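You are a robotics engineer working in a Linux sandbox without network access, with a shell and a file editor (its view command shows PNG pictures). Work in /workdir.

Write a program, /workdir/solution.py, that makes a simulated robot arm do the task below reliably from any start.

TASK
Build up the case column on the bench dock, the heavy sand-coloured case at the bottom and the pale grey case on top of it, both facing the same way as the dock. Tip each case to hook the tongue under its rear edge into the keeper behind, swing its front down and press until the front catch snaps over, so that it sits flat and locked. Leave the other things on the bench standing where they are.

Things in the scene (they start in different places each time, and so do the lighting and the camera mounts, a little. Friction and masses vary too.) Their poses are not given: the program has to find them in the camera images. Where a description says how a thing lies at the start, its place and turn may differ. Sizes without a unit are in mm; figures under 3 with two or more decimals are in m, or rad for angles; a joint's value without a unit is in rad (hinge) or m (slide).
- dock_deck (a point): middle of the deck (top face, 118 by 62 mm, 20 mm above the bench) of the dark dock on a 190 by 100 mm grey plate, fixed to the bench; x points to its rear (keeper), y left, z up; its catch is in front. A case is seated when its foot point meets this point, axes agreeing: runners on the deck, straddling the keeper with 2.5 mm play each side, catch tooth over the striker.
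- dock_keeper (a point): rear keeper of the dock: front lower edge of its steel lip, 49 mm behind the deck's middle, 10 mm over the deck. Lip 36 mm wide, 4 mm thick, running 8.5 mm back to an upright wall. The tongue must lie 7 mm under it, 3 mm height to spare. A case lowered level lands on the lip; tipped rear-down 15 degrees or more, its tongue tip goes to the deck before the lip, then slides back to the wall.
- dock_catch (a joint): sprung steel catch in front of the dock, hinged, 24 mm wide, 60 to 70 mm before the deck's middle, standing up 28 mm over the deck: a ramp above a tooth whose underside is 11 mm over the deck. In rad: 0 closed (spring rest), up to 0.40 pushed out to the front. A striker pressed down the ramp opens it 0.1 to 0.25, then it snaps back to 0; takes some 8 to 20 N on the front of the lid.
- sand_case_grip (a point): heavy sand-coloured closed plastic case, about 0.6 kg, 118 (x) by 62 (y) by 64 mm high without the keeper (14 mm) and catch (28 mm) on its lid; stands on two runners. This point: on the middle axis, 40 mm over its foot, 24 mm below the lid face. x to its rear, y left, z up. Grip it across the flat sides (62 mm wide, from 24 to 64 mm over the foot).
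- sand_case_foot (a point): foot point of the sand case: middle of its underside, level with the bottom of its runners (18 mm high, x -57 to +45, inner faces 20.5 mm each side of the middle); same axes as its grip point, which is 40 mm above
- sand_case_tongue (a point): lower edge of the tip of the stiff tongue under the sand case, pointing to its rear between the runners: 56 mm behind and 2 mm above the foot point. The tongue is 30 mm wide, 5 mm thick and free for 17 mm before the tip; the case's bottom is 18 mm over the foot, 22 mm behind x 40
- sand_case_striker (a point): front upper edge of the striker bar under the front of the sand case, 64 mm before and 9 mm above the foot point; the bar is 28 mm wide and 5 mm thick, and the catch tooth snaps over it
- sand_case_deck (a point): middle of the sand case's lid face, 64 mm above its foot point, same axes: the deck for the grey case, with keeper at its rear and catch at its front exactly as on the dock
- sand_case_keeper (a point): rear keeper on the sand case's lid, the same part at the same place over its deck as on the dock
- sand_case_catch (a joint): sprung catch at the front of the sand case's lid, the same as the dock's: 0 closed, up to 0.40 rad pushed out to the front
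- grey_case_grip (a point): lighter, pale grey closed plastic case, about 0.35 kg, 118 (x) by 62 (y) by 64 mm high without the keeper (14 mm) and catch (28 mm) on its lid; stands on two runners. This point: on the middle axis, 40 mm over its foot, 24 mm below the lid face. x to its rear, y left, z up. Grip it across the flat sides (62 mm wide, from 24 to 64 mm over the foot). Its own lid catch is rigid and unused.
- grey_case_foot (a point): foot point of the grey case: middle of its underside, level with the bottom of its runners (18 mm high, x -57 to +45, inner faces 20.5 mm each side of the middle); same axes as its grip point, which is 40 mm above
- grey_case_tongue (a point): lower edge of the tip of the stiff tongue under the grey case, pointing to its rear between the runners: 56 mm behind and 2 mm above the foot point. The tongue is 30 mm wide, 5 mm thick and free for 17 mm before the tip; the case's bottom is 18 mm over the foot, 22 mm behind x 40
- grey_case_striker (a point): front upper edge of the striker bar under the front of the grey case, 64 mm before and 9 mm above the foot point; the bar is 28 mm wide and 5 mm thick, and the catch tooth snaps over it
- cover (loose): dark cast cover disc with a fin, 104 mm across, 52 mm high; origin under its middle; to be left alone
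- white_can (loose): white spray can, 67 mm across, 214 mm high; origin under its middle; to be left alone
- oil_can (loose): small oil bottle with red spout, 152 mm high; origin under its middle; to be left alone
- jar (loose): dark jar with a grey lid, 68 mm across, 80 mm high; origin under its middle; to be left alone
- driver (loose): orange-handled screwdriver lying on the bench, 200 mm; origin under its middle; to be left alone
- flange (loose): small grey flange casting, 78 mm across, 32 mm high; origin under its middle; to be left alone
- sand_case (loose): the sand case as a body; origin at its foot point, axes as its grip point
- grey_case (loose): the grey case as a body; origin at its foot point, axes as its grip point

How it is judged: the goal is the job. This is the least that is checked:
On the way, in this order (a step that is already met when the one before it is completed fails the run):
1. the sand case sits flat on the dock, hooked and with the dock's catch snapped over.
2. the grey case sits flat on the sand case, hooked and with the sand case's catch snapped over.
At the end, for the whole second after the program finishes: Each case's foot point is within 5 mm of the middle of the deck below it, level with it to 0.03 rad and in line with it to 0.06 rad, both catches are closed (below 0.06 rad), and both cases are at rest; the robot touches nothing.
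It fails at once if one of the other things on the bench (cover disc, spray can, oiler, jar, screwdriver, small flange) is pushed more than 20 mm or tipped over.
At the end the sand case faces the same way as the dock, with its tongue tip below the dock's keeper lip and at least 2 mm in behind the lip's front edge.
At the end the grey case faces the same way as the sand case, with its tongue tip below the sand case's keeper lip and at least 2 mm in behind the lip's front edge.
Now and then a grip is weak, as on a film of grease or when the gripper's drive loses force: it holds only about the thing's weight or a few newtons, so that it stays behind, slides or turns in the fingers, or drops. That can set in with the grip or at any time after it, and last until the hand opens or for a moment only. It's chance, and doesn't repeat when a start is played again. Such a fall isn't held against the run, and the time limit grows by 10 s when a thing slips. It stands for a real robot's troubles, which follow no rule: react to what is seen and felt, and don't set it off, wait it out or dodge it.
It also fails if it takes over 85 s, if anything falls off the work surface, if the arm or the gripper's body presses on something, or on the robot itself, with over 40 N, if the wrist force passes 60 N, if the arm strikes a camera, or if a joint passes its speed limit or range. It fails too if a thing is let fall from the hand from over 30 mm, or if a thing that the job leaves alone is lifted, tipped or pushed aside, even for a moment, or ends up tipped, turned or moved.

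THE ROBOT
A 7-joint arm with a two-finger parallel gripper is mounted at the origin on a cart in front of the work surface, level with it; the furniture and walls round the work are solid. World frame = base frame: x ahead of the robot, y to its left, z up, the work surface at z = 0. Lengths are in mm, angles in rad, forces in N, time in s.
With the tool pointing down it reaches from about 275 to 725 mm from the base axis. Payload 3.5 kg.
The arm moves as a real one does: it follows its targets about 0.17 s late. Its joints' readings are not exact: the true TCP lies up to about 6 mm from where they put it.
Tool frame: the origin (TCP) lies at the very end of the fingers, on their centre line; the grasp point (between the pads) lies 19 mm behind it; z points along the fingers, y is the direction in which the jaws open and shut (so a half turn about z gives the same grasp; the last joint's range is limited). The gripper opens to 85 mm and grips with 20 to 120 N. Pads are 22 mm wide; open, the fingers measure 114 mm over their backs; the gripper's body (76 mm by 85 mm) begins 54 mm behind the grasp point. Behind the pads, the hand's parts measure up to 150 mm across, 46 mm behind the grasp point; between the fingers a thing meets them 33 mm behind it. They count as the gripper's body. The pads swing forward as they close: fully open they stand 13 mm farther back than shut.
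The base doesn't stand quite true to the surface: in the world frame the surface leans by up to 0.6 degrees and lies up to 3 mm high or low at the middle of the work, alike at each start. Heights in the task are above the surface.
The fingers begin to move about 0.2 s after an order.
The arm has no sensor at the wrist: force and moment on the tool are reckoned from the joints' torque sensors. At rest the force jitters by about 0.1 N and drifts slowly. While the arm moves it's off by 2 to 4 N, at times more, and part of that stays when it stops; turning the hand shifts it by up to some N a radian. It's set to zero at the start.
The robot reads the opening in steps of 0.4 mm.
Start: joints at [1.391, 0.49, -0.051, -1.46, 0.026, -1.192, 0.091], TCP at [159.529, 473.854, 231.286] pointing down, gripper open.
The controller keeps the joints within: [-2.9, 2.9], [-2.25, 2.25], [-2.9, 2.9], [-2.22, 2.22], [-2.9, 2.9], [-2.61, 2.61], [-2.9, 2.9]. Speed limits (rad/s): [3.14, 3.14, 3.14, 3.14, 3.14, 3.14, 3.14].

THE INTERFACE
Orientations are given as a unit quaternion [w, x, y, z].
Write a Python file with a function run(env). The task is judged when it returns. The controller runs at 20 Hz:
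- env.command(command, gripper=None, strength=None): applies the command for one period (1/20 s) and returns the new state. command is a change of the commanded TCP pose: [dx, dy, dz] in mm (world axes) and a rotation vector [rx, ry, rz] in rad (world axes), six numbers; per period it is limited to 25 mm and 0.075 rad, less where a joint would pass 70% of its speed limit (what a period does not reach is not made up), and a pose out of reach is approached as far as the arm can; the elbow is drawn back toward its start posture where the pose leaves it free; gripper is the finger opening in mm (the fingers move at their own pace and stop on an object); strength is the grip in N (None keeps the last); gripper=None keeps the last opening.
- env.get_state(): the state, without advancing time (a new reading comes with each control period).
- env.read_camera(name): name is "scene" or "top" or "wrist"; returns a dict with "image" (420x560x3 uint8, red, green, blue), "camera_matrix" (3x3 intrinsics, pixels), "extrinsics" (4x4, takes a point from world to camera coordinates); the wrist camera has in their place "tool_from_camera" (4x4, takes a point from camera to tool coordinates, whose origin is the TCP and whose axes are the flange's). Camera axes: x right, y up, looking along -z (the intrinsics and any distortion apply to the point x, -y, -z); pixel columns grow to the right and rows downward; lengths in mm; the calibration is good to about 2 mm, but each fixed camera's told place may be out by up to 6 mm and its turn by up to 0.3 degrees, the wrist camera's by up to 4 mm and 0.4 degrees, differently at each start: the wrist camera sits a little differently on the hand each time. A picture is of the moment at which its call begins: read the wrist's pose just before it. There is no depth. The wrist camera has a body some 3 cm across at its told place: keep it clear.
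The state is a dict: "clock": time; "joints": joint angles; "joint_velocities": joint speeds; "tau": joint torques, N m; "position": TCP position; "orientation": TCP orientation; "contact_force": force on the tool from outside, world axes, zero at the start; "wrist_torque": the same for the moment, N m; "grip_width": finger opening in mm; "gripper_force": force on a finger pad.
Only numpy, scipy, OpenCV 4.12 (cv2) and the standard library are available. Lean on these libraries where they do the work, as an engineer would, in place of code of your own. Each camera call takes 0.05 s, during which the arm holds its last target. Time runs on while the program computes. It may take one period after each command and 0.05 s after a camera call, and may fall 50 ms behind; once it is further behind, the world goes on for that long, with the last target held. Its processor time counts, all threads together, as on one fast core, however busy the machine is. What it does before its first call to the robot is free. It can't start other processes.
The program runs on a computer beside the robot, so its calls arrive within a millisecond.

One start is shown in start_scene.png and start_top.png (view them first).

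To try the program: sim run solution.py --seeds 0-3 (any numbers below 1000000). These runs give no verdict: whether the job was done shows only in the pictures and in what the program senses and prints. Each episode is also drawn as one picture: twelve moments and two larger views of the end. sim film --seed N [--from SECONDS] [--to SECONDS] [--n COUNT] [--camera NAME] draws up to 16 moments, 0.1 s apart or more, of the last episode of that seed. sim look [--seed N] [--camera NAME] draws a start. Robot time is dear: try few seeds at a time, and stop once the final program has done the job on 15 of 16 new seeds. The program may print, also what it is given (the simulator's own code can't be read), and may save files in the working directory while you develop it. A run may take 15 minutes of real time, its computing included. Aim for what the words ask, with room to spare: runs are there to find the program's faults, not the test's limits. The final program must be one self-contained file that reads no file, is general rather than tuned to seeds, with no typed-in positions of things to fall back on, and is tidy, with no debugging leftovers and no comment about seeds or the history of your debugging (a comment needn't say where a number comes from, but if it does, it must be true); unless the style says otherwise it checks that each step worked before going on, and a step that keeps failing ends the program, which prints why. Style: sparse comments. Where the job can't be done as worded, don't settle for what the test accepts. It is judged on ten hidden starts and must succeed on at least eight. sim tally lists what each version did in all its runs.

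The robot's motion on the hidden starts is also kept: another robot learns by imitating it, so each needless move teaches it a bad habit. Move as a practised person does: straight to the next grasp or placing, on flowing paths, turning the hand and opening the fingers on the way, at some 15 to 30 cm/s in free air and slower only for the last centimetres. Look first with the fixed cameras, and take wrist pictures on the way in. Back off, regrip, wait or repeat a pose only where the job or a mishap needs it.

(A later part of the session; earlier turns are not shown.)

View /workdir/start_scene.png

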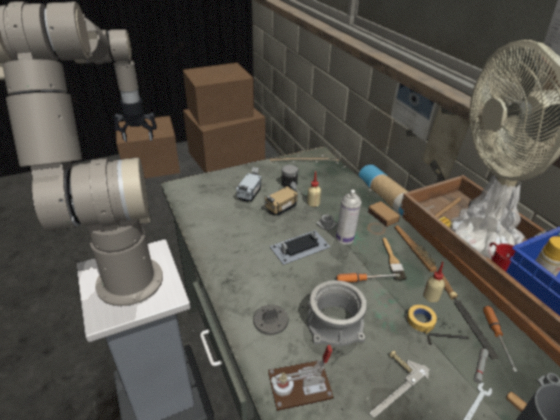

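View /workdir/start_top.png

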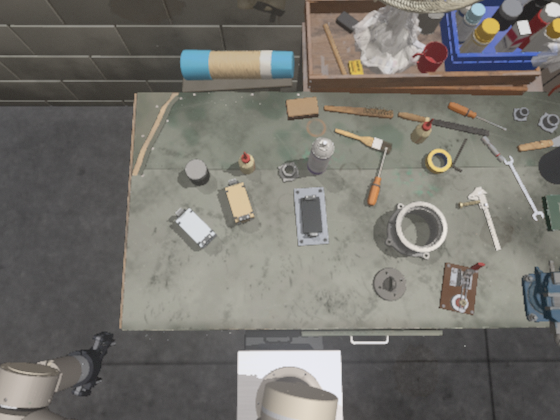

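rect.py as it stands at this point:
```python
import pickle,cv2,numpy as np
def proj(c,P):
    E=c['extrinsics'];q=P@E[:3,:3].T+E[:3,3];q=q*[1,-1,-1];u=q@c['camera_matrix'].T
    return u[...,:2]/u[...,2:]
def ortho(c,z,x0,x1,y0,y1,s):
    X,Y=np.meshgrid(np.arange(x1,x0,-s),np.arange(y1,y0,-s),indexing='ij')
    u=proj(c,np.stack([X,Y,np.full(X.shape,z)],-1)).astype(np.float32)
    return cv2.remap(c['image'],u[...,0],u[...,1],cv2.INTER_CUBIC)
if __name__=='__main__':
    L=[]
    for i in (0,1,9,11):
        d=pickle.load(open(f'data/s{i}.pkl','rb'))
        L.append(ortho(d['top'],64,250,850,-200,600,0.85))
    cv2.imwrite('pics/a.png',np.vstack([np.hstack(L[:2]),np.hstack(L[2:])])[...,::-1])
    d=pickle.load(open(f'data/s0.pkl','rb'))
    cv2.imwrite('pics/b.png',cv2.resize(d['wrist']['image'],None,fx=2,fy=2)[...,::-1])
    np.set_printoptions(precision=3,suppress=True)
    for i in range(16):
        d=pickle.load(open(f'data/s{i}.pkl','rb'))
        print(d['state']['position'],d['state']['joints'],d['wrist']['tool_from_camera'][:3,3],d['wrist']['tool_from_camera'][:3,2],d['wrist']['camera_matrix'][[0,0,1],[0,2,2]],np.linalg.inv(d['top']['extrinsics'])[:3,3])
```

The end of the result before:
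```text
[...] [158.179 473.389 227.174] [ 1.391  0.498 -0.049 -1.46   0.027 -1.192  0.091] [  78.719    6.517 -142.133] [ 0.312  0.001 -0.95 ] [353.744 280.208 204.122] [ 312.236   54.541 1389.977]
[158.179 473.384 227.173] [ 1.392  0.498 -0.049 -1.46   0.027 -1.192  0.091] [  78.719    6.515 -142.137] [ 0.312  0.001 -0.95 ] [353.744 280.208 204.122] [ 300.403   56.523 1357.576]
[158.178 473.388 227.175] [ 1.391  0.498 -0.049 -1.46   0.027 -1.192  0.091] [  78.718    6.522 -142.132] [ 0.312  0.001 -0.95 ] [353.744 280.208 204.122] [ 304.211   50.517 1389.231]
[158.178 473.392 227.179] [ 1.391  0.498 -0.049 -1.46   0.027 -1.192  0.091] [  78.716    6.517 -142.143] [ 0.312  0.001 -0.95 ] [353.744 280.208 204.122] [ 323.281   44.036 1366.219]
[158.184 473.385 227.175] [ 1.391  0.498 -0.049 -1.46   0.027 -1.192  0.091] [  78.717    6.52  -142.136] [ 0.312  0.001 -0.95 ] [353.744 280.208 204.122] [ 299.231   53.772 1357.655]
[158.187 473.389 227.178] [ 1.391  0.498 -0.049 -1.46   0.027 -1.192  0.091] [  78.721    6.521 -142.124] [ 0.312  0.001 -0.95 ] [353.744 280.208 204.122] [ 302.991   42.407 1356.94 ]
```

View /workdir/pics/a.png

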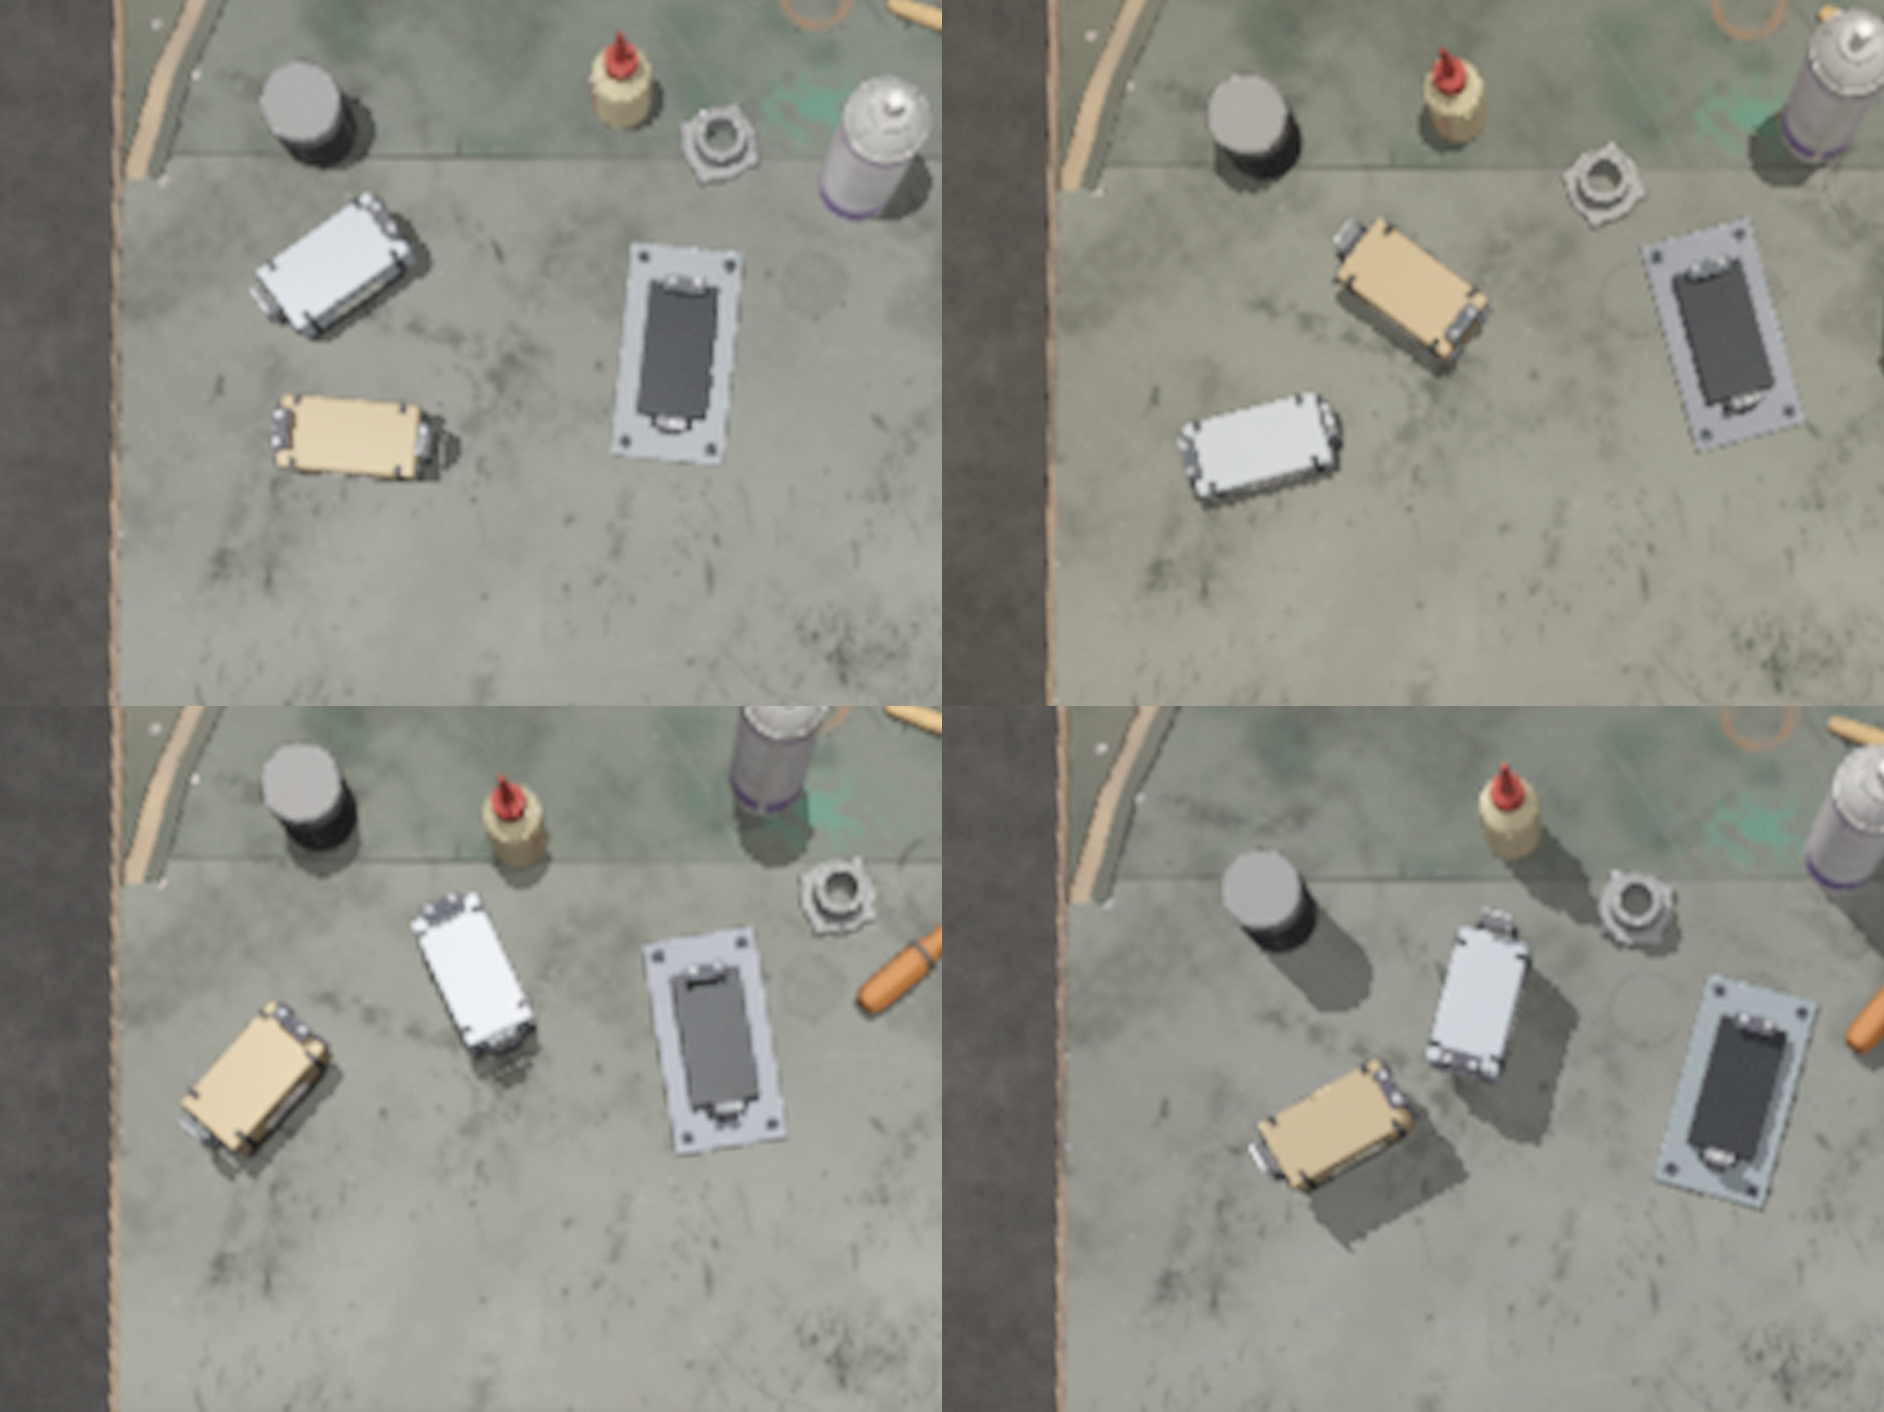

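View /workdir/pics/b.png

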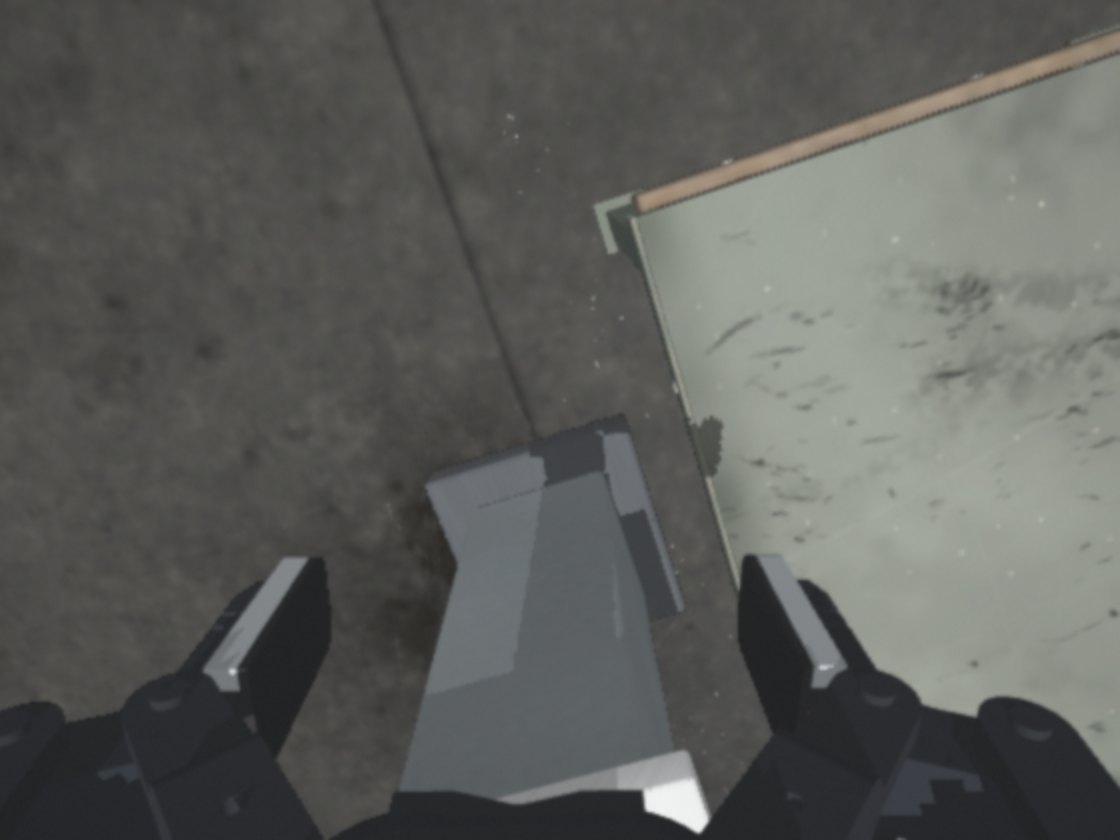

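```bash
cd /workdir; cat > ex1.py <<'E'
import numpy as np, pickle
from scipy.spatial.transform import Rotation as Ro
def tool(yaw,pitch=0):
    return Ro.from_euler('ZYX',[yaw,pitch,180],degrees=True)
def run(env):
    log=[];pics=[]
    s=env.get_state()
    C={'p':s['position'].copy(),'R':Ro.from_quat(s['orientation'],scalar_first=True)}
    def step(p,R,**k):
        s=env.command(np.r_[p-C['p'],(R*C['R'].inv()).as_rotvec()],**k)
        C['p'],C['R']=p,R
        log.append((s,p.copy(),R.as_quat()))
    def pic(tag):
        s=env.get_state();c=env.read_camera('wrist');pics.append((tag,s,c))
    def go(p,R,T,every=0,tag='',**k):
        p0,R0=C['p'],C['R'];rv=(R*R0.inv()).as_rotvec();n=int(T*20);p=np.array(p,float)
        for i in range(1,n+1):
            u=i/n;u=u*u*(3-2*u)
            step(p0+(p-p0)*u,Ro.from_rotvec(rv*u)*R0,**k)
            if every and i%every==0: pic(tag+'_m')
    def wait(T,**k):
        for i in range(int(T*20)): step(C['p'],C['R'],**k)
    def at(p,R,T,tag,every=0):
        go(p,R,T,every,tag);wait(.7);pic(tag)
    wait(.5);pic('start')
    at([478,304,170],tool(88,-12),2.2,'sand_hi',8)
    at([478,304,110],tool(88,-12),.8,'sand_lo')
    at([478,290,130],tool(88,10),.8,'sand_b')
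    at([478,304,130],tool(10,0),1.5,'sand_side')
    at([625,318,150],tool(-55,-12),1.6,'grey_hi')
    at([625,318,105],tool(-55,-12),.8,'grey_lo')
    at([530,23,140],tool(-5,-5),2,'dock_hi',8)
    at([530,23,70],tool(-5,-5),.8,'dock_lo')
    at([520,23,80],tool(-80,0),1.6,'dock_side')
    at([520,23,80],tool(80,0),3.2,'dock_side2')
    at([478,304,130],tool(88,-12),2,'sand_again')
    at([478,308,28],tool(88,-12),1.2,'sand_in')
    wait(1.2,gripper=40,strength=100);pic('grip')
    at([478,308,130],tool(88,-12),1,'lift')
    at([490,28,140],tool(-5,-5),2.2,'carry',8)
    at([510,27,100],tool(-5,6),1,'carry2')
    at([490,28,140],tool(-5,-5),1,'carry3')
    go([478,308,130],tool(88,-12),2.2);at([478,308,28],tool(88,-12),1.2,'down')
    wait(1,gripper=85);go([478,308,140],tool(88,-12),1)
    go([478,308,140],tool(170,-12),1.6);go([478,308,140],tool(215,-12),2);wait(.7);pic('lim')
    pickle.dump((log,pics),open('data/ex1.pkl','wb'))
E
sim run ex1.py --seeds 0; ls pics; cat > v1.py <<'E'
import pickle,cv2,numpy as np
log,pics=pickle.load(open('data/ex1.pkl','rb'))
L=[]
for t,s,c in pics:
    im=c['image'].copy();cv2.putText(im,t,(5,20),0,.7,(255,255,0),2);L.append((t,im))
A=[i for t,i in L if not t.endswith('_m')][1:]
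while len(A)%4:A.append(A[0]*0)
cv2.imwrite('pics/a.png',np.vstack([np.hstack(A[i:i+4]) for i in range(0,len(A),4)])[...,::-1])
np.set_printoptions(precision=2,suppress=True,linewidth=200)
from scipy.spatial.transform import Rotation as Ro
for s,p,q in log[::10]:
    print('%.2f'%s['clock'],p,s['position']-p,np.degrees((Ro.from_quat(s['orientation'],scalar_first=True)*Ro.from_quat(q).inv()).as_rotvec()),s['joints'],s['contact_force'],s['wrist_torque'],round(s['grip_width'],1),round(s['gripper_force']))
E
python3 v1.py
```

View /workdir/pics/a.png

```text
seed 0: ran (50.05 s)
  peaks (forces smoothed over 0.04 s; joint_speed as a share of its limit): {'wrist_N': 23.21, 'joint_speed': 0.37}
seed 0 drawn, picture: /workdir/pics/film_32_0.png
1 run
S.png
T.png
a.png
b.png
film_32_0.png
0.05 [158.18 473.39 227.18] [0.01 0.03 0.03] [ 0.01 -0.    0.  ] [ 1.39  0.5  -0.05 -1.46  0.03 -1.19  0.09] [ 0.55 -0.3  -0.02] [-0.06 -0.11  0.  ] 85.4 0
0.60 [158.67 473.13 227.09] [-0.44  0.27  0.14] [-0.01 -0.   -0.03] [ 1.39  0.5  -0.05 -1.46  0.03 -1.19  0.09] [-0.89 -1.79 -0.48] [-0.32  0.14  0.1 ] 85.4 0
1.15 [208.15 446.92 218.24] [-19.66  11.87   7.66] [-0.39 -0.01 -1.06] [ 1.34  0.48 -0.06 -1.5   0.04 -1.15 -0.01] [-1.74  0.41 -0.53] [-0.03  0.19  0.04] 85.4 0
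1.70 [307.19 394.46 200.54] [-32.36  19.07  10.44] [-0.82  0.12 -1.71] [ 1.13  0.46 -0.08 -1.58  0.08 -1.03 -0.33] [-2.67  0.25 -0.04] [-0.04  0.48  0.09] 85.4 0
2.25 [410.74 339.62 182.02] [-30.31  15.42  10.49] [-0.86  0.13 -1.82] [ 0.83  0.49 -0.05 -1.57  0.14 -0.97 -0.74] [-2.86  0.33  0.82] [-0.07  0.53  0.11] 85.4 0
2.85 [473.74 306.25 170.76] [-7.35  2.75  5.77] [-0.04 -0.05 -0.9 ] [ 0.56  0.57  0.02 -1.47  0.19 -0.98 -1.03] [-1.7  -0.83 -0.05] [-0.29  0.37  0.14] 85.4 0
3.35 [478. 304. 170.] [0.9  0.81 4.26] [ 0.46 -0.04 -0.04] [ 0.52  0.59  0.04 -1.45  0.19 -0.99 -1.07] [-2.8  -0.06  1.  ] [-0.17  0.52  0.16] 85.4 0
3.90 [478.   304.   164.46] [1.19 0.82 9.61] [ 0.51 -0.01 -0.07] [ 0.52  0.59  0.04 -1.45  0.19 -0.99 -1.07] [-3.56  0.24  0.56] [-0.13  0.61  0.18] 85.4 0
4.40 [478.   304.   115.54] [ 1.25  0.41 18.48] [ 0.42  0.01 -0.06] [ 0.52  0.64  0.04 -1.49  0.2  -0.9  -1.1 ] [-2.19  0.16 -0.22] [-0.2   0.34  0.11] 85.4 0
4.90 [478. 304. 110.] [1.64 0.61 4.66] [ 0.48 -0.08 -0.07] [ 0.52  0.66  0.04 -1.51  0.2  -0.85 -1.11] [-2.46  0.5   0.28] [-0.12  0.44  0.11] 85.4 0
5.45 [478.   302.71 111.85] [1.29 1.66 2.13] [ 2.45 -0.07 -0.23] [ 0.52  0.66  0.04 -1.51  0.2  -0.85 -1.1 ] [-1.98 -0.16  1.52] [-0.16  0.43  0.14] 85.4 0
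5.95 [478.   291.29 128.15] [-0.41  5.06 -2.72] [6.17 0.07 0.07] [ 0.68  0.75 -0.02 -1.35 -0.01 -1.07 -0.87] [-1.33  0.85 -1.82] [ 0.13  0.15 -0.01] 85.4 0
6.45 [478. 290. 130.] [0.88 0.01 3.18] [ 0.49  0.02 -0.1 ] [ 0.74  0.8  -0.03 -1.26 -0.11 -1.2  -0.77] [-2.16  0.82 -1.28] [ 0.3   0.3  -0.07] 85.4 0
7.00 [478.   290.39 130.  ] [1.8  0.46 4.38] [0.27 0.05 1.92] [ 0.73  0.8  -0.02 -1.26 -0.11 -1.2  -0.76] [-3.47  1.2  -2.46] [ 0.36  0.48 -0.09] 85.4 0
7.50 [478.   295.61 130.  ] [ 1.07 -2.54  5.19] [-0.85  0.83 11.5 ] [ 0.73  0.81 -0.06 -1.24 -0.04 -1.2  -0.49] [ 0.47  1.28 -0.26] [ 0.35 -0.11 -0.07] 85.4 0
8.00 [478.   302.07 130.  ] [ 2.27 -1.5   5.16] [-0.93  0.47 10.62] [ 0.75  0.81 -0.16 -1.24  0.1  -1.14  0.05] [ 1.19 -0.91  0.05] [-0.13 -0.22 -0.03] 85.4 0
8.50 [478. 304. 130.] [ 1.87 -0.24  4.57] [-0.06 -0.39  0.57] [ 0.78  0.8  -0.21 -1.27  0.16 -1.08  0.37] [ 4.09 -2.46 -0.65] [-0.43 -0.66 -0.21] 85.4 0
9.00 [478. 304. 130.] [1.31 0.51 4.17] [ 0.05 -0.46 -0.07] [ 0.76  0.78 -0.17 -1.29  0.13 -1.07  0.4 ] [ 2.32 -2.98 -0.29] [-0.54 -0.38 -0.13] 85.4 0
9.55 [506.34 306.7  133.86] [-14.33   0.31   2.73] [0.67 0.71 6.51] [ 0.75  0.79 -0.16 -1.27  0.1  -1.07  0.52] [ 0.32 -2.16 -0.69] [-0.44 -0.04 -0.07] 85.4 0
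10.05 [571.93 312.95 142.78] [-21.58  -0.95   0.95] [0.64 1.46 9.76] [ 0.75  0.91 -0.2  -1.06  0.05 -1.16  0.99] [ 2.15 -3.33  0.61] [-0.49 -0.3  -0.22] 85.4 0
10.55 [621.37 317.65 149.51] [-10.83  -0.36   1.54] [0.02 0.76 5.28] [ 0.72  1.07 -0.17 -0.73 -0.05 -1.35  1.48] [ 1.1 -6.1  1.1] [-0.9  -0.09 -0.39] 85.4 0
11.05 [625. 318. 150.] [1.1  0.76 2.57] [-0.4  -0.18 -0.01] [ 0.69  1.11 -0.11 -0.62 -0.12 -1.42  1.62] [ 1.49 -7.43 -0.44] [-1.07 -0.09 -0.48] 85.4 0
11.60 [625.   318.   145.85] [1.31 0.38 8.18] [-0.4  -0.25 -0.09] [ 0.68  1.09 -0.06 -0.64 -0.16 -1.42  1.63] [ 0.25 -6.7   0.34] [-0.94  0.07 -0.44] 85.4 0
12.10 [625.   318.   109.15] [ 1.28  0.5  15.63] [-0.38 -0.25 -0.08] [ 0.67  1.1  -0.04 -0.71 -0.19 -1.35  1.66] [ 1.2  -7.58  1.04] [-1.1  -0.16 -0.48] 85.4 0
12.60 [625. 318. 105.] [0.85 0.1  2.49] [-0.47 -0.13 -0.08] [ 0.66  1.1  -0.01 -0.74 -0.21 -1.32  1.67] [ 2.39 -6.43  0.75] [-0.91 -0.31 -0.4 ] 85.4 0
13.15 [623.48 313.27 105.56] [2.77 5.06 3.42] [-0.43 -0.35 -0.82] [ 0.65  1.09  0.01 -0.76 -0.24 -1.31  1.68] [ 3.13 -6.38  0.49] [-0.92 -0.39 -0.41] 85.4 0
13.70 [601.42 244.78 113.69] [10.81 30.67  0.76] [-0.63 -0.95 -4.49] [ 0.62  0.97 -0.02 -1.01 -0.2  -1.15  1.51] [ 1.71 -6.28 -0.89] [-0.97 -0.08 -0.46] 85.4 0
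14.25 [566.89 137.56 126.41] [14.39 35.01  2.  ] [-0.77 -1.33 -6.03] [ 0.48  0.76 -0.03 -1.37 -0.15 -0.94  1.07] [ 4.45 -3.67 -0.33] [-0.54 -0.58 -0.28] 85.4 0
14.85 [537.71  46.94 137.16] [ 8.36 15.44  5.27] [-0.47 -1.12 -3.34] [ 0.25  0.6   0.01 -1.6  -0.09 -0.85  0.53] [ 3.32 -4.95 -1.29] [-0.76 -0.42 -0.32] 85.4 0
15.40 [530.  23. 140.] [2.82 0.93 6.4 ] [-0.09 -0.78 -0.2 ] [ 0.15  0.56  0.03 -1.64 -0.05 -0.85  0.3 ] [ 2.35 -3.96 -1.54] [-0.72 -0.25 -0.25] 85.4 0
15.90 [530.  23. 140.] [1.24 0.47 4.11] [-0.07 -0.46 -0.06] [ 0.16  0.57  0.01 -1.63 -0.04 -0.85  0.28] [ 3.91 -2.42 -0.39] [-0.42 -0.53 -0.26] 85.4 0
16.45 [530.    23.    98.47] [ 1.98  0.67 24.27] [-0.05 -0.5  -0.07] [ 0.17  0.61 -0.01 -1.64 -0.02 -0.8   0.27] [ 4.69 -4.24  0.42] [-0.71 -0.71 -0.36] 85.4 0
16.95 [530.  23.  70.] [0.93 0.47 5.04] [-0.08 -0.36 -0.07] [ 0.19  0.69 -0.03 -1.67 -0.01 -0.69  0.26] [ 2.51 -5.5  -1.56] [-0.99 -0.28 -0.31] 85.4 0
17.45 [530.  23.  70.] [1.32 0.48 4.12] [-0.07 -0.48 -0.07] [ 0.19  0.69 -0.04 -1.67  0.   -0.69  0.25] [ 2.21 -6.29 -0.4 ] [-1.09 -0.27 -0.3 ] 85.4 0
18.00 [528.07  23.    71.93] [2.38 0.47 3.07] [-0.5  -0.85  7.49] [ 0.22  0.71 -0.08 -1.64  0.04 -0.71  0.34] [ 2.9  -3.5   0.56] [-0.57 -0.42 -0.25] 85.4 0
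18.50 [523.61  23.    76.39] [2.82 0.83 2.2 ] [-0.88 -0.88 11.31] [ 0.29  0.77 -0.19 -1.55  0.14 -0.79  0.79] [ 1.1  -6.88  0.21] [-1.13 -0.15 -0.35] 85.4 0
19.00 [520.25  23.    79.75] [2.19 0.95 2.65] [-0.73 -0.39  6.13] [ 0.32  0.81 -0.26 -1.47  0.23 -0.88  1.25] [ 0.31 -8.63 -0.76] [-1.45 -0.   -0.43] 85.4 0
19.50 [520.  23.  80.] [1.28 1.08 3.64] [-0.45  0.03  0.01] [ 0.3   0.81 -0.25 -1.47  0.22 -0.9   1.39] [ 0.54 -7.49 -1.05] [-1.26 -0.04 -0.36] 85.4 0
20.05 [520.  23.  80.] [1.35 0.46 4.14] [-0.46 -0.05 -1.01] [ 0.29  0.79 -0.22 -1.49  0.19 -0.89  1.41] [ 0.6  -6.15  0.64] [-1.05 -0.12 -0.29] 85.4 0
20.55 [520.  23.  80.] [1.33 0.32 4.18] [-0.44 -0.16 -6.93] [ 0.25  0.76 -0.15 -1.52  0.13 -0.87  1.28] [ 2.06 -8.4  -1.48] [-1.43 -0.27 -0.41] 85.4 0
21.05 [520.  23.  80.] [1.35 0.05 4.37] [ -0.33  -0.36 -10.86] [ 0.18  0.71 -0.04 -1.58  0.03 -0.85  0.9 ] [ 0.35 -6.96 -1.02] [-1.22  0.   -0.3 ] 85.4 0
21.55 [520.  23.  80.] [ 1.41 -0.26  4.59] [ -0.09  -0.5  -12.39] [ 0.09  0.67  0.09 -1.64 -0.08 -0.83  0.37] [ 4.31 -3.36 -1.17] [-0.65 -0.72 -0.27] 85.4 0
22.05 [520.  23.  80.] [ 1.47 -0.54  4.74] [  0.18  -0.46 -11.5 ] [ 0.01  0.63  0.21 -1.7  -0.16 -0.82 -0.2 ] [ 1.05 -0.68  0.28] [-0.12 -0.16 -0.04] 85.4 0
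22.55 [520.  23.  80.] [ 2.05 -0.54  4.83] [ 0.37 -0.39 -8.19] [-0.05  0.61  0.28 -1.73 -0.21 -0.82 -0.7 ] [ 0.06 -0.65 -2.04] [-0.19 -0.07  0.02] 85.4 0
23.05 [520.  23.  80.] [ 1.62 -0.85  4.85] [ 0.35 -0.27 -2.3 ] [-0.06  0.61  0.3  -1.73 -0.22 -0.83 -1.01] [-2.06 -0.41 -0.55] [-0.1   0.34  0.07] 85.4 0
23.55 [520.  23.  80.] [1.38 0.39 4.19] [ 0.44 -0.13 -0.06] [-0.02  0.63  0.24 -1.7  -0.18 -0.83 -1.09] [-1.08  0.7   0.02] [ 0.1  0.2 -0. ] 85.4 0
24.10 [518.2   35.07  82.15] [ 2.62 -9.22  2.27] [ 0.05 -0.05 -0.38] [ 0.02  0.64  0.19 -1.68 -0.14 -0.83 -1.12] [-0.28  0.13 -0.27] [ 0.03  0.04 -0.01] 85.4 0
24.60 [506.71 111.91  95.82] [  5.8  -29.14  -1.24] [-0.82  0.04 -0.89] [ 0.11  0.62  0.18 -1.68 -0.07 -0.84 -1.12] [-2.11  0.28 -0.76] [-0.03  0.36  0.06] 85.4 0
25.10 [491.29 215.09 114.18] [  6.57 -32.68  -1.75] [-0.97  0.06 -1.01] [ 0.25  0.59  0.2  -1.65  0.   -0.85 -1.07] [-2.63  0.55 -0.51] [-0.05  0.43  0.09] 85.4 0
25.60 [479.8  291.93 127.85] [  4.64 -19.03   1.21] [-0.36 -0.02 -0.62] [ 0.37  0.58  0.21 -1.6   0.06 -0.86 -1.02] [-1.5   0.09  0.29] [-0.17  0.28  0.08] 85.4 0
26.10 [478. 304. 130.] [ 1.44 -0.08  4.03] [ 0.44 -0.02 -0.14] [ 0.42  0.59  0.2  -1.57  0.09 -0.87 -1.01] [-1.23 -0.21  2.85] [-0.09  0.33  0.07] 85.4 0
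26.65 [478.   304.02 129.48] [1.34 0.44 4.6 ] [ 0.46 -0.03 -0.08] [ 0.44  0.6   0.17 -1.55  0.11 -0.87 -1.03] [-2.9  -1.57  0.48] [-0.43  0.52  0.23] 85.4 0
27.15 [478.   305.75  85.36] [ 1.69  0.05 23.03] [ 0.48 -0.05 -0.07] [ 0.45  0.64  0.15 -1.56  0.12 -0.82 -1.05] [-0.49 -0.12  1.24] [-0.16  0.15  0.04] 85.4 0
27.65 [478.   307.83  32.38] [ 1.16 -0.01 16.96] [ 0.45  0.02 -0.07] [ 0.47  0.74  0.13 -1.59  0.14 -0.7  -1.08] [-2.51  0.36  0.55] [-0.1   0.46  0.13] 85.4 0
28.15 [478. 308.  28.] [ 0.39 -0.11  4.03] [ 0.41  0.03 -0.07] [ 0.48  0.78  0.12 -1.59  0.15 -0.66 -1.09] [-2.5   0.79  1.03] [-0.01  0.47  0.1 ] 85.4 0
28.70 [478. 308.  28.] [1.43 0.5  4.1 ] [ 0.47 -0.05 -0.08] [ 0.48  0.78  0.11 -1.58  0.17 -0.67 -1.1 ] [-0.77  0.29  0.96] [-0.09  0.19  0.01] 85.4 0
29.20 [478. 308.  28.] [2.39 0.61 5.03] [ 0.5  -0.15 -0.13] [ 0.49  0.78  0.1  -1.58  0.17 -0.67 -1.11] [-1.81 -1.08  9.41] [-0.07  0.74  0.15] 60.1 114
29.70 [478. 308.  28.] [2.39 0.6  5.04] [ 0.5  -0.15 -0.13] [ 0.49  0.78  0.09 -1.57  0.18 -0.67 -1.11] [-1.45 -1.15  8.69] [-0.11  0.64  0.14] 60.1 114
30.25 [478.   308.    71.38] [  0.24   0.05 -19.21] [ 0.39  0.14 -0.07] [ 0.5   0.75  0.08 -1.56  0.19 -0.72 -1.11] [-2.4  -0.28 -7.83] [-0.54  0.41  0.15] 60.1 112
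30.75 [478.   308.   129.26] [ 1.55  0.99 -7.05] [ 0.56 -0.1  -0.1 ] [ 0.51  0.65  0.07 -1.51  0.18 -0.86 -1.08] [-3.36  0.42 -5.95] [-0.37  0.6   0.15] 60.1 112
31.25 [478. 308. 130.] [1.28 0.15 3.7 ] [ 0.41 -0.01 -0.09] [ 0.51  0.63  0.07 -1.5   0.18 -0.89 -1.07] [-0.52  0.36 -8.37] [-0.47  0.09  0.01] 60.1 112
31.80 [478.43 297.97 130.36] [1.31 8.98 4.13] [ 0.63 -0.2   2.56] [ 0.51  0.63  0.06 -1.5   0.18 -0.89 -1.07] [-2.29  0.23 -6.3 ] [-0.41  0.47  0.13] 60.1 112
32.35 [481.23 232.56 132.69] [ 0.51 26.36  3.49] [ 0.91 -0.74  8.36] [ 0.52  0.61 -0.04 -1.56  0.23 -0.85 -0.89] [-1.34  2.17 -6.42] [-0.01  0.35  0.02] 60.1 112
32.95 [485.22 139.54 136.02] [ 1.12 24.21  5.59] [ 0.77 -1.07  7.54] [ 0.53  0.6  -0.23 -1.62  0.28 -0.81 -0.52] [ 2.2  -2.09 -7.93] [-0.65 -0.14 -0.15] 60.1 112
33.50 [488.7   58.35 138.92] [ 0.38 22.68  4.58] [ 0.55 -1.07  6.85] [ 0.5   0.63 -0.35 -1.62  0.3  -0.82 -0.18] [ 2.5   1.18 -8.12] [ 0.01 -0.17 -0.12] 60.1 112
34.05 [490.  28. 140.] [1.26 4.36 4.63] [ 0.09 -0.63  0.9 ] [ 0.44  0.66 -0.39 -1.6   0.29 -0.85  0.03] [ 3.38 -2.09 -8.64] [-0.42 -0.34 -0.21] 60.1 112
34.55 [490.  28. 140.] [1.38 0.52 4.16] [-0.07 -0.45 -0.08] [ 0.42  0.64 -0.36 -1.61  0.25 -0.84  0.07] [ 3.24 -4.6  -6.44] [-0.74 -0.39 -0.3 ] 60.1 112
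35.10 [495.63  27.72 128.73] [-2.81  0.61 12.1 ] [-0.2  -2.44 -0.09] [ 0.38  0.64 -0.31 -1.6   0.22 -0.86  0.09] [ 3.61 -2.93 -6.69] [-0.5  -0.5  -0.27] 60.1 112
35.60 [508.78  27.06 102.43] [-1.97  0.4  10.11] [-0.27 -2.36 -0.09] [ 0.27  0.75 -0.2  -1.45  0.17 -1.01  0.12] [ 2.34 -3.12 -9.18] [-0.65 -0.56 -0.13] 60.1 112
36.10 [510.  27. 100.] [1.7  0.63 3.43] [-0.1  -0.45 -0.05] [ 0.23  0.78 -0.14 -1.4   0.14 -1.06  0.14] [ 2.92 -3.58 -7.14] [-0.63 -0.81 -0.14] 60.1 112
36.65 [508.79  27.06 102.43] [2.49 0.38 1.77] [-0.03  0.17 -0.07] [ 0.21  0.76 -0.12 -1.42  0.11 -1.06  0.16] [ 1.15 -2.81 -9.4 ] [-0.61 -0.48 -0.04] 60.1 112
37.15 [495.63  27.72 128.73] [ 6.3  -0.27 -4.48] [0.07 2.07 0.02] [ 0.26  0.67 -0.15 -1.55  0.11 -0.94  0.16] [ 2.35 -3.15 -8.4 ] [-0.61 -0.46 -0.18] 60.1 112
37.65 [490.  28. 140.] [1.47 0.77 4.04] [-0.01 -0.3  -0.07] [ 0.33  0.57 -0.2  -1.67  0.12 -0.82  0.18] [ 2.39 -4.67 -7.72] [-0.83 -0.21 -0.28] 60.1 112
38.15 [490.  28. 140.] [1.31 0.58 4.08] [-0.08 -0.45 -0.07] [ 0.32  0.57 -0.19 -1.68  0.11 -0.81  0.18] [ 3.33 -4.55 -8.71] [-0.81 -0.34 -0.3 ] 60.1 112
38.70 [488.7   58.35 138.92] [  2.11 -16.9    4.67] [-0.32 -0.12 -5.55] [ 0.32  0.55 -0.16 -1.7   0.1  -0.8   0.13] [ 4.85 -5.51 -7.95] [-0.96 -0.6  -0.39] 60.1 113
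39.20 [485.22 139.54 136.02] [  2.74 -29.74   5.34] [-0.37  0.21 -9.89] [ 0.34  0.51 -0.05 -1.74  0.08 -0.77 -0.13] [ 2.1  -2.15 -8.68] [-0.61 -0.13 -0.15] 60.1 113
39.70 [481.23 232.56 132.69] [  2.55 -30.37   6.09] [-0.19  0.25 -9.97] [ 0.35  0.5   0.12 -1.73  0.06 -0.77 -0.51] [ 3.05 -0.58 -7.13] [-0.43 -0.31 -0.17] 60.1 113
40.20 [478.43 297.97 130.36] [  1.9  -17.68   5.22] [ 0.1   0.18 -5.74] [ 0.35  0.54  0.25 -1.65  0.04 -0.82 -0.84] [-1.46 -1.26 -7.41] [-0.67  0.32  0.15] 60.1 113
40.70 [478.   308.   118.56] [ 0.86  0.21 13.48] [ 0.41 -0.03 -0.07] [ 0.38  0.58  0.27 -1.6   0.04 -0.86 -0.96] [-3.2   0.24 -5.52] [-0.36  0.59  0.14] 60.1 113
41.20 [478.   308.    60.27] [ 1.45  0.66 23.88] [ 0.47 -0.01 -0.07] [ 0.41  0.66  0.22 -1.61  0.06 -0.75 -1.  ] [-3.22  0.67 -5.94] [-0.31  0.61  0.14] 60.1 113
41.70 [478. 308.  28.] [0.85 0.33 7.2 ] [ 0.43  0.04 -0.07] [ 0.43  0.75  0.19 -1.62  0.09 -0.65 -1.04] [-2.02  1.55 -6.13] [-0.15  0.45  0.05] 60.1 113
42.20 [478. 308.  28.] [2.15 0.88 4.98] [ 0.53 -0.17 -0.12] [ 0.45  0.76  0.16 -1.61  0.11 -0.65 -1.05] [-3.76 -1.32  6.54] [-0.26  1.14  0.2 ] 60.1 114
42.75 [478. 308.  28.] [2.15 0.93 4.5 ] [ 0.53 -0.17 -0.07] [ 0.46  0.77  0.15 -1.6   0.13 -0.66 -1.07] [-0.68  0.74  0.39] [-0.08  0.14  0.01] 79.8 0
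43.25 [478. 308.  28.] [1.41 0.51 4.11] [ 0.47 -0.05 -0.07] [ 0.47  0.77  0.13 -1.59  0.14 -0.66 -1.08] [-1.67  1.19  0.91] [0.04 0.33 0.03] 85.0 0
43.75 [478.   308.    59.56] [ -0.04  -0.27 -17.69] [ 0.34  0.19 -0.01] [ 0.48  0.76  0.12 -1.58  0.16 -0.69 -1.09] [-2.4   1.11 -0.2 ] [-0.01  0.39  0.07] 85.0 0
44.25 [478.  308.  133.2] [  1.64   0.98 -14.57] [ 0.56 -0.12 -0.09] [ 0.49  0.64  0.1  -1.53  0.16 -0.85 -1.06] [-1.13 -1.22  0.64] [-0.39  0.23  0.12] 85.0 0
44.75 [478. 308. 140.] [1.05 0.29 4.96] [ 0.44 -0.08 -6.4 ] [ 0.48  0.61  0.11 -1.49  0.15 -0.93 -1.12] [-3.22  0.96 -1.8 ] [-0.14  0.41  0.1 ] 85.0 0
45.25 [478. 308. 140.] [ 1.21 -0.    4.79] [  0.29   0.16 -12.51] [ 0.38  0.65  0.26 -1.4   0.07 -1.09 -1.55] [-5.28  0.49 -1.44] [-0.12  0.68  0.08] 85.0 0
45.75 [478. 308. 140.] [1.26 0.02 4.23] [ 0.1   0.36 -8.77] [ 0.34  0.72  0.4  -1.28 -0.07 -1.29 -2.04] [-6.4  -1.87 -0.93] [-0.38  0.83 -0.01] 85.0 0
46.25 [478. 308. 140.] [1.48 0.4  4.25] [ 0.09  0.42 -1.74] [ 0.35  0.75  0.42 -1.23 -0.12 -1.35 -2.25] [-6.52 -3.32 -0.35] [-0.58  0.88 -0.04] 85.0 0
46.75 [478. 308. 140.] [ 1.65 -0.54  4.04] [-0.06  0.44 -4.91] [ 0.38  0.77  0.41 -1.2  -0.14 -1.39 -2.39] [-4.74 -4.88  0.46] [-0.82  0.62  0.02] 85.0 0
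47.25 [478. 308. 140.] [ 1.68 -0.62  3.92] [-0.19  0.42 -5.54] [ 0.41  0.79  0.42 -1.17 -0.2  -1.43 -2.62] [-5.53 -5.05  1.01] [-0.85  0.76 -0.14] 85.0 0
47.75 [478. 308. 140.] [1.65 0.96 3.1 ] [-0.25  0.41 -3.32] [ 0.42  0.79  0.46 -1.18 -0.27 -1.45 -2.81] [-5.48 -6.31 -0.98] [-0.91  0.72 -0.22] 85.0 0
48.25 [478. 308. 140.] [1.58 0.22 4.12] [-0.25  0.38 -0.18] [ 0.39  0.78  0.52 -1.21 -0.31 -1.45 -2.86] [-6.28 -7.97  0.42] [-1.23  0.89 -0.3 ] 85.0 0
```

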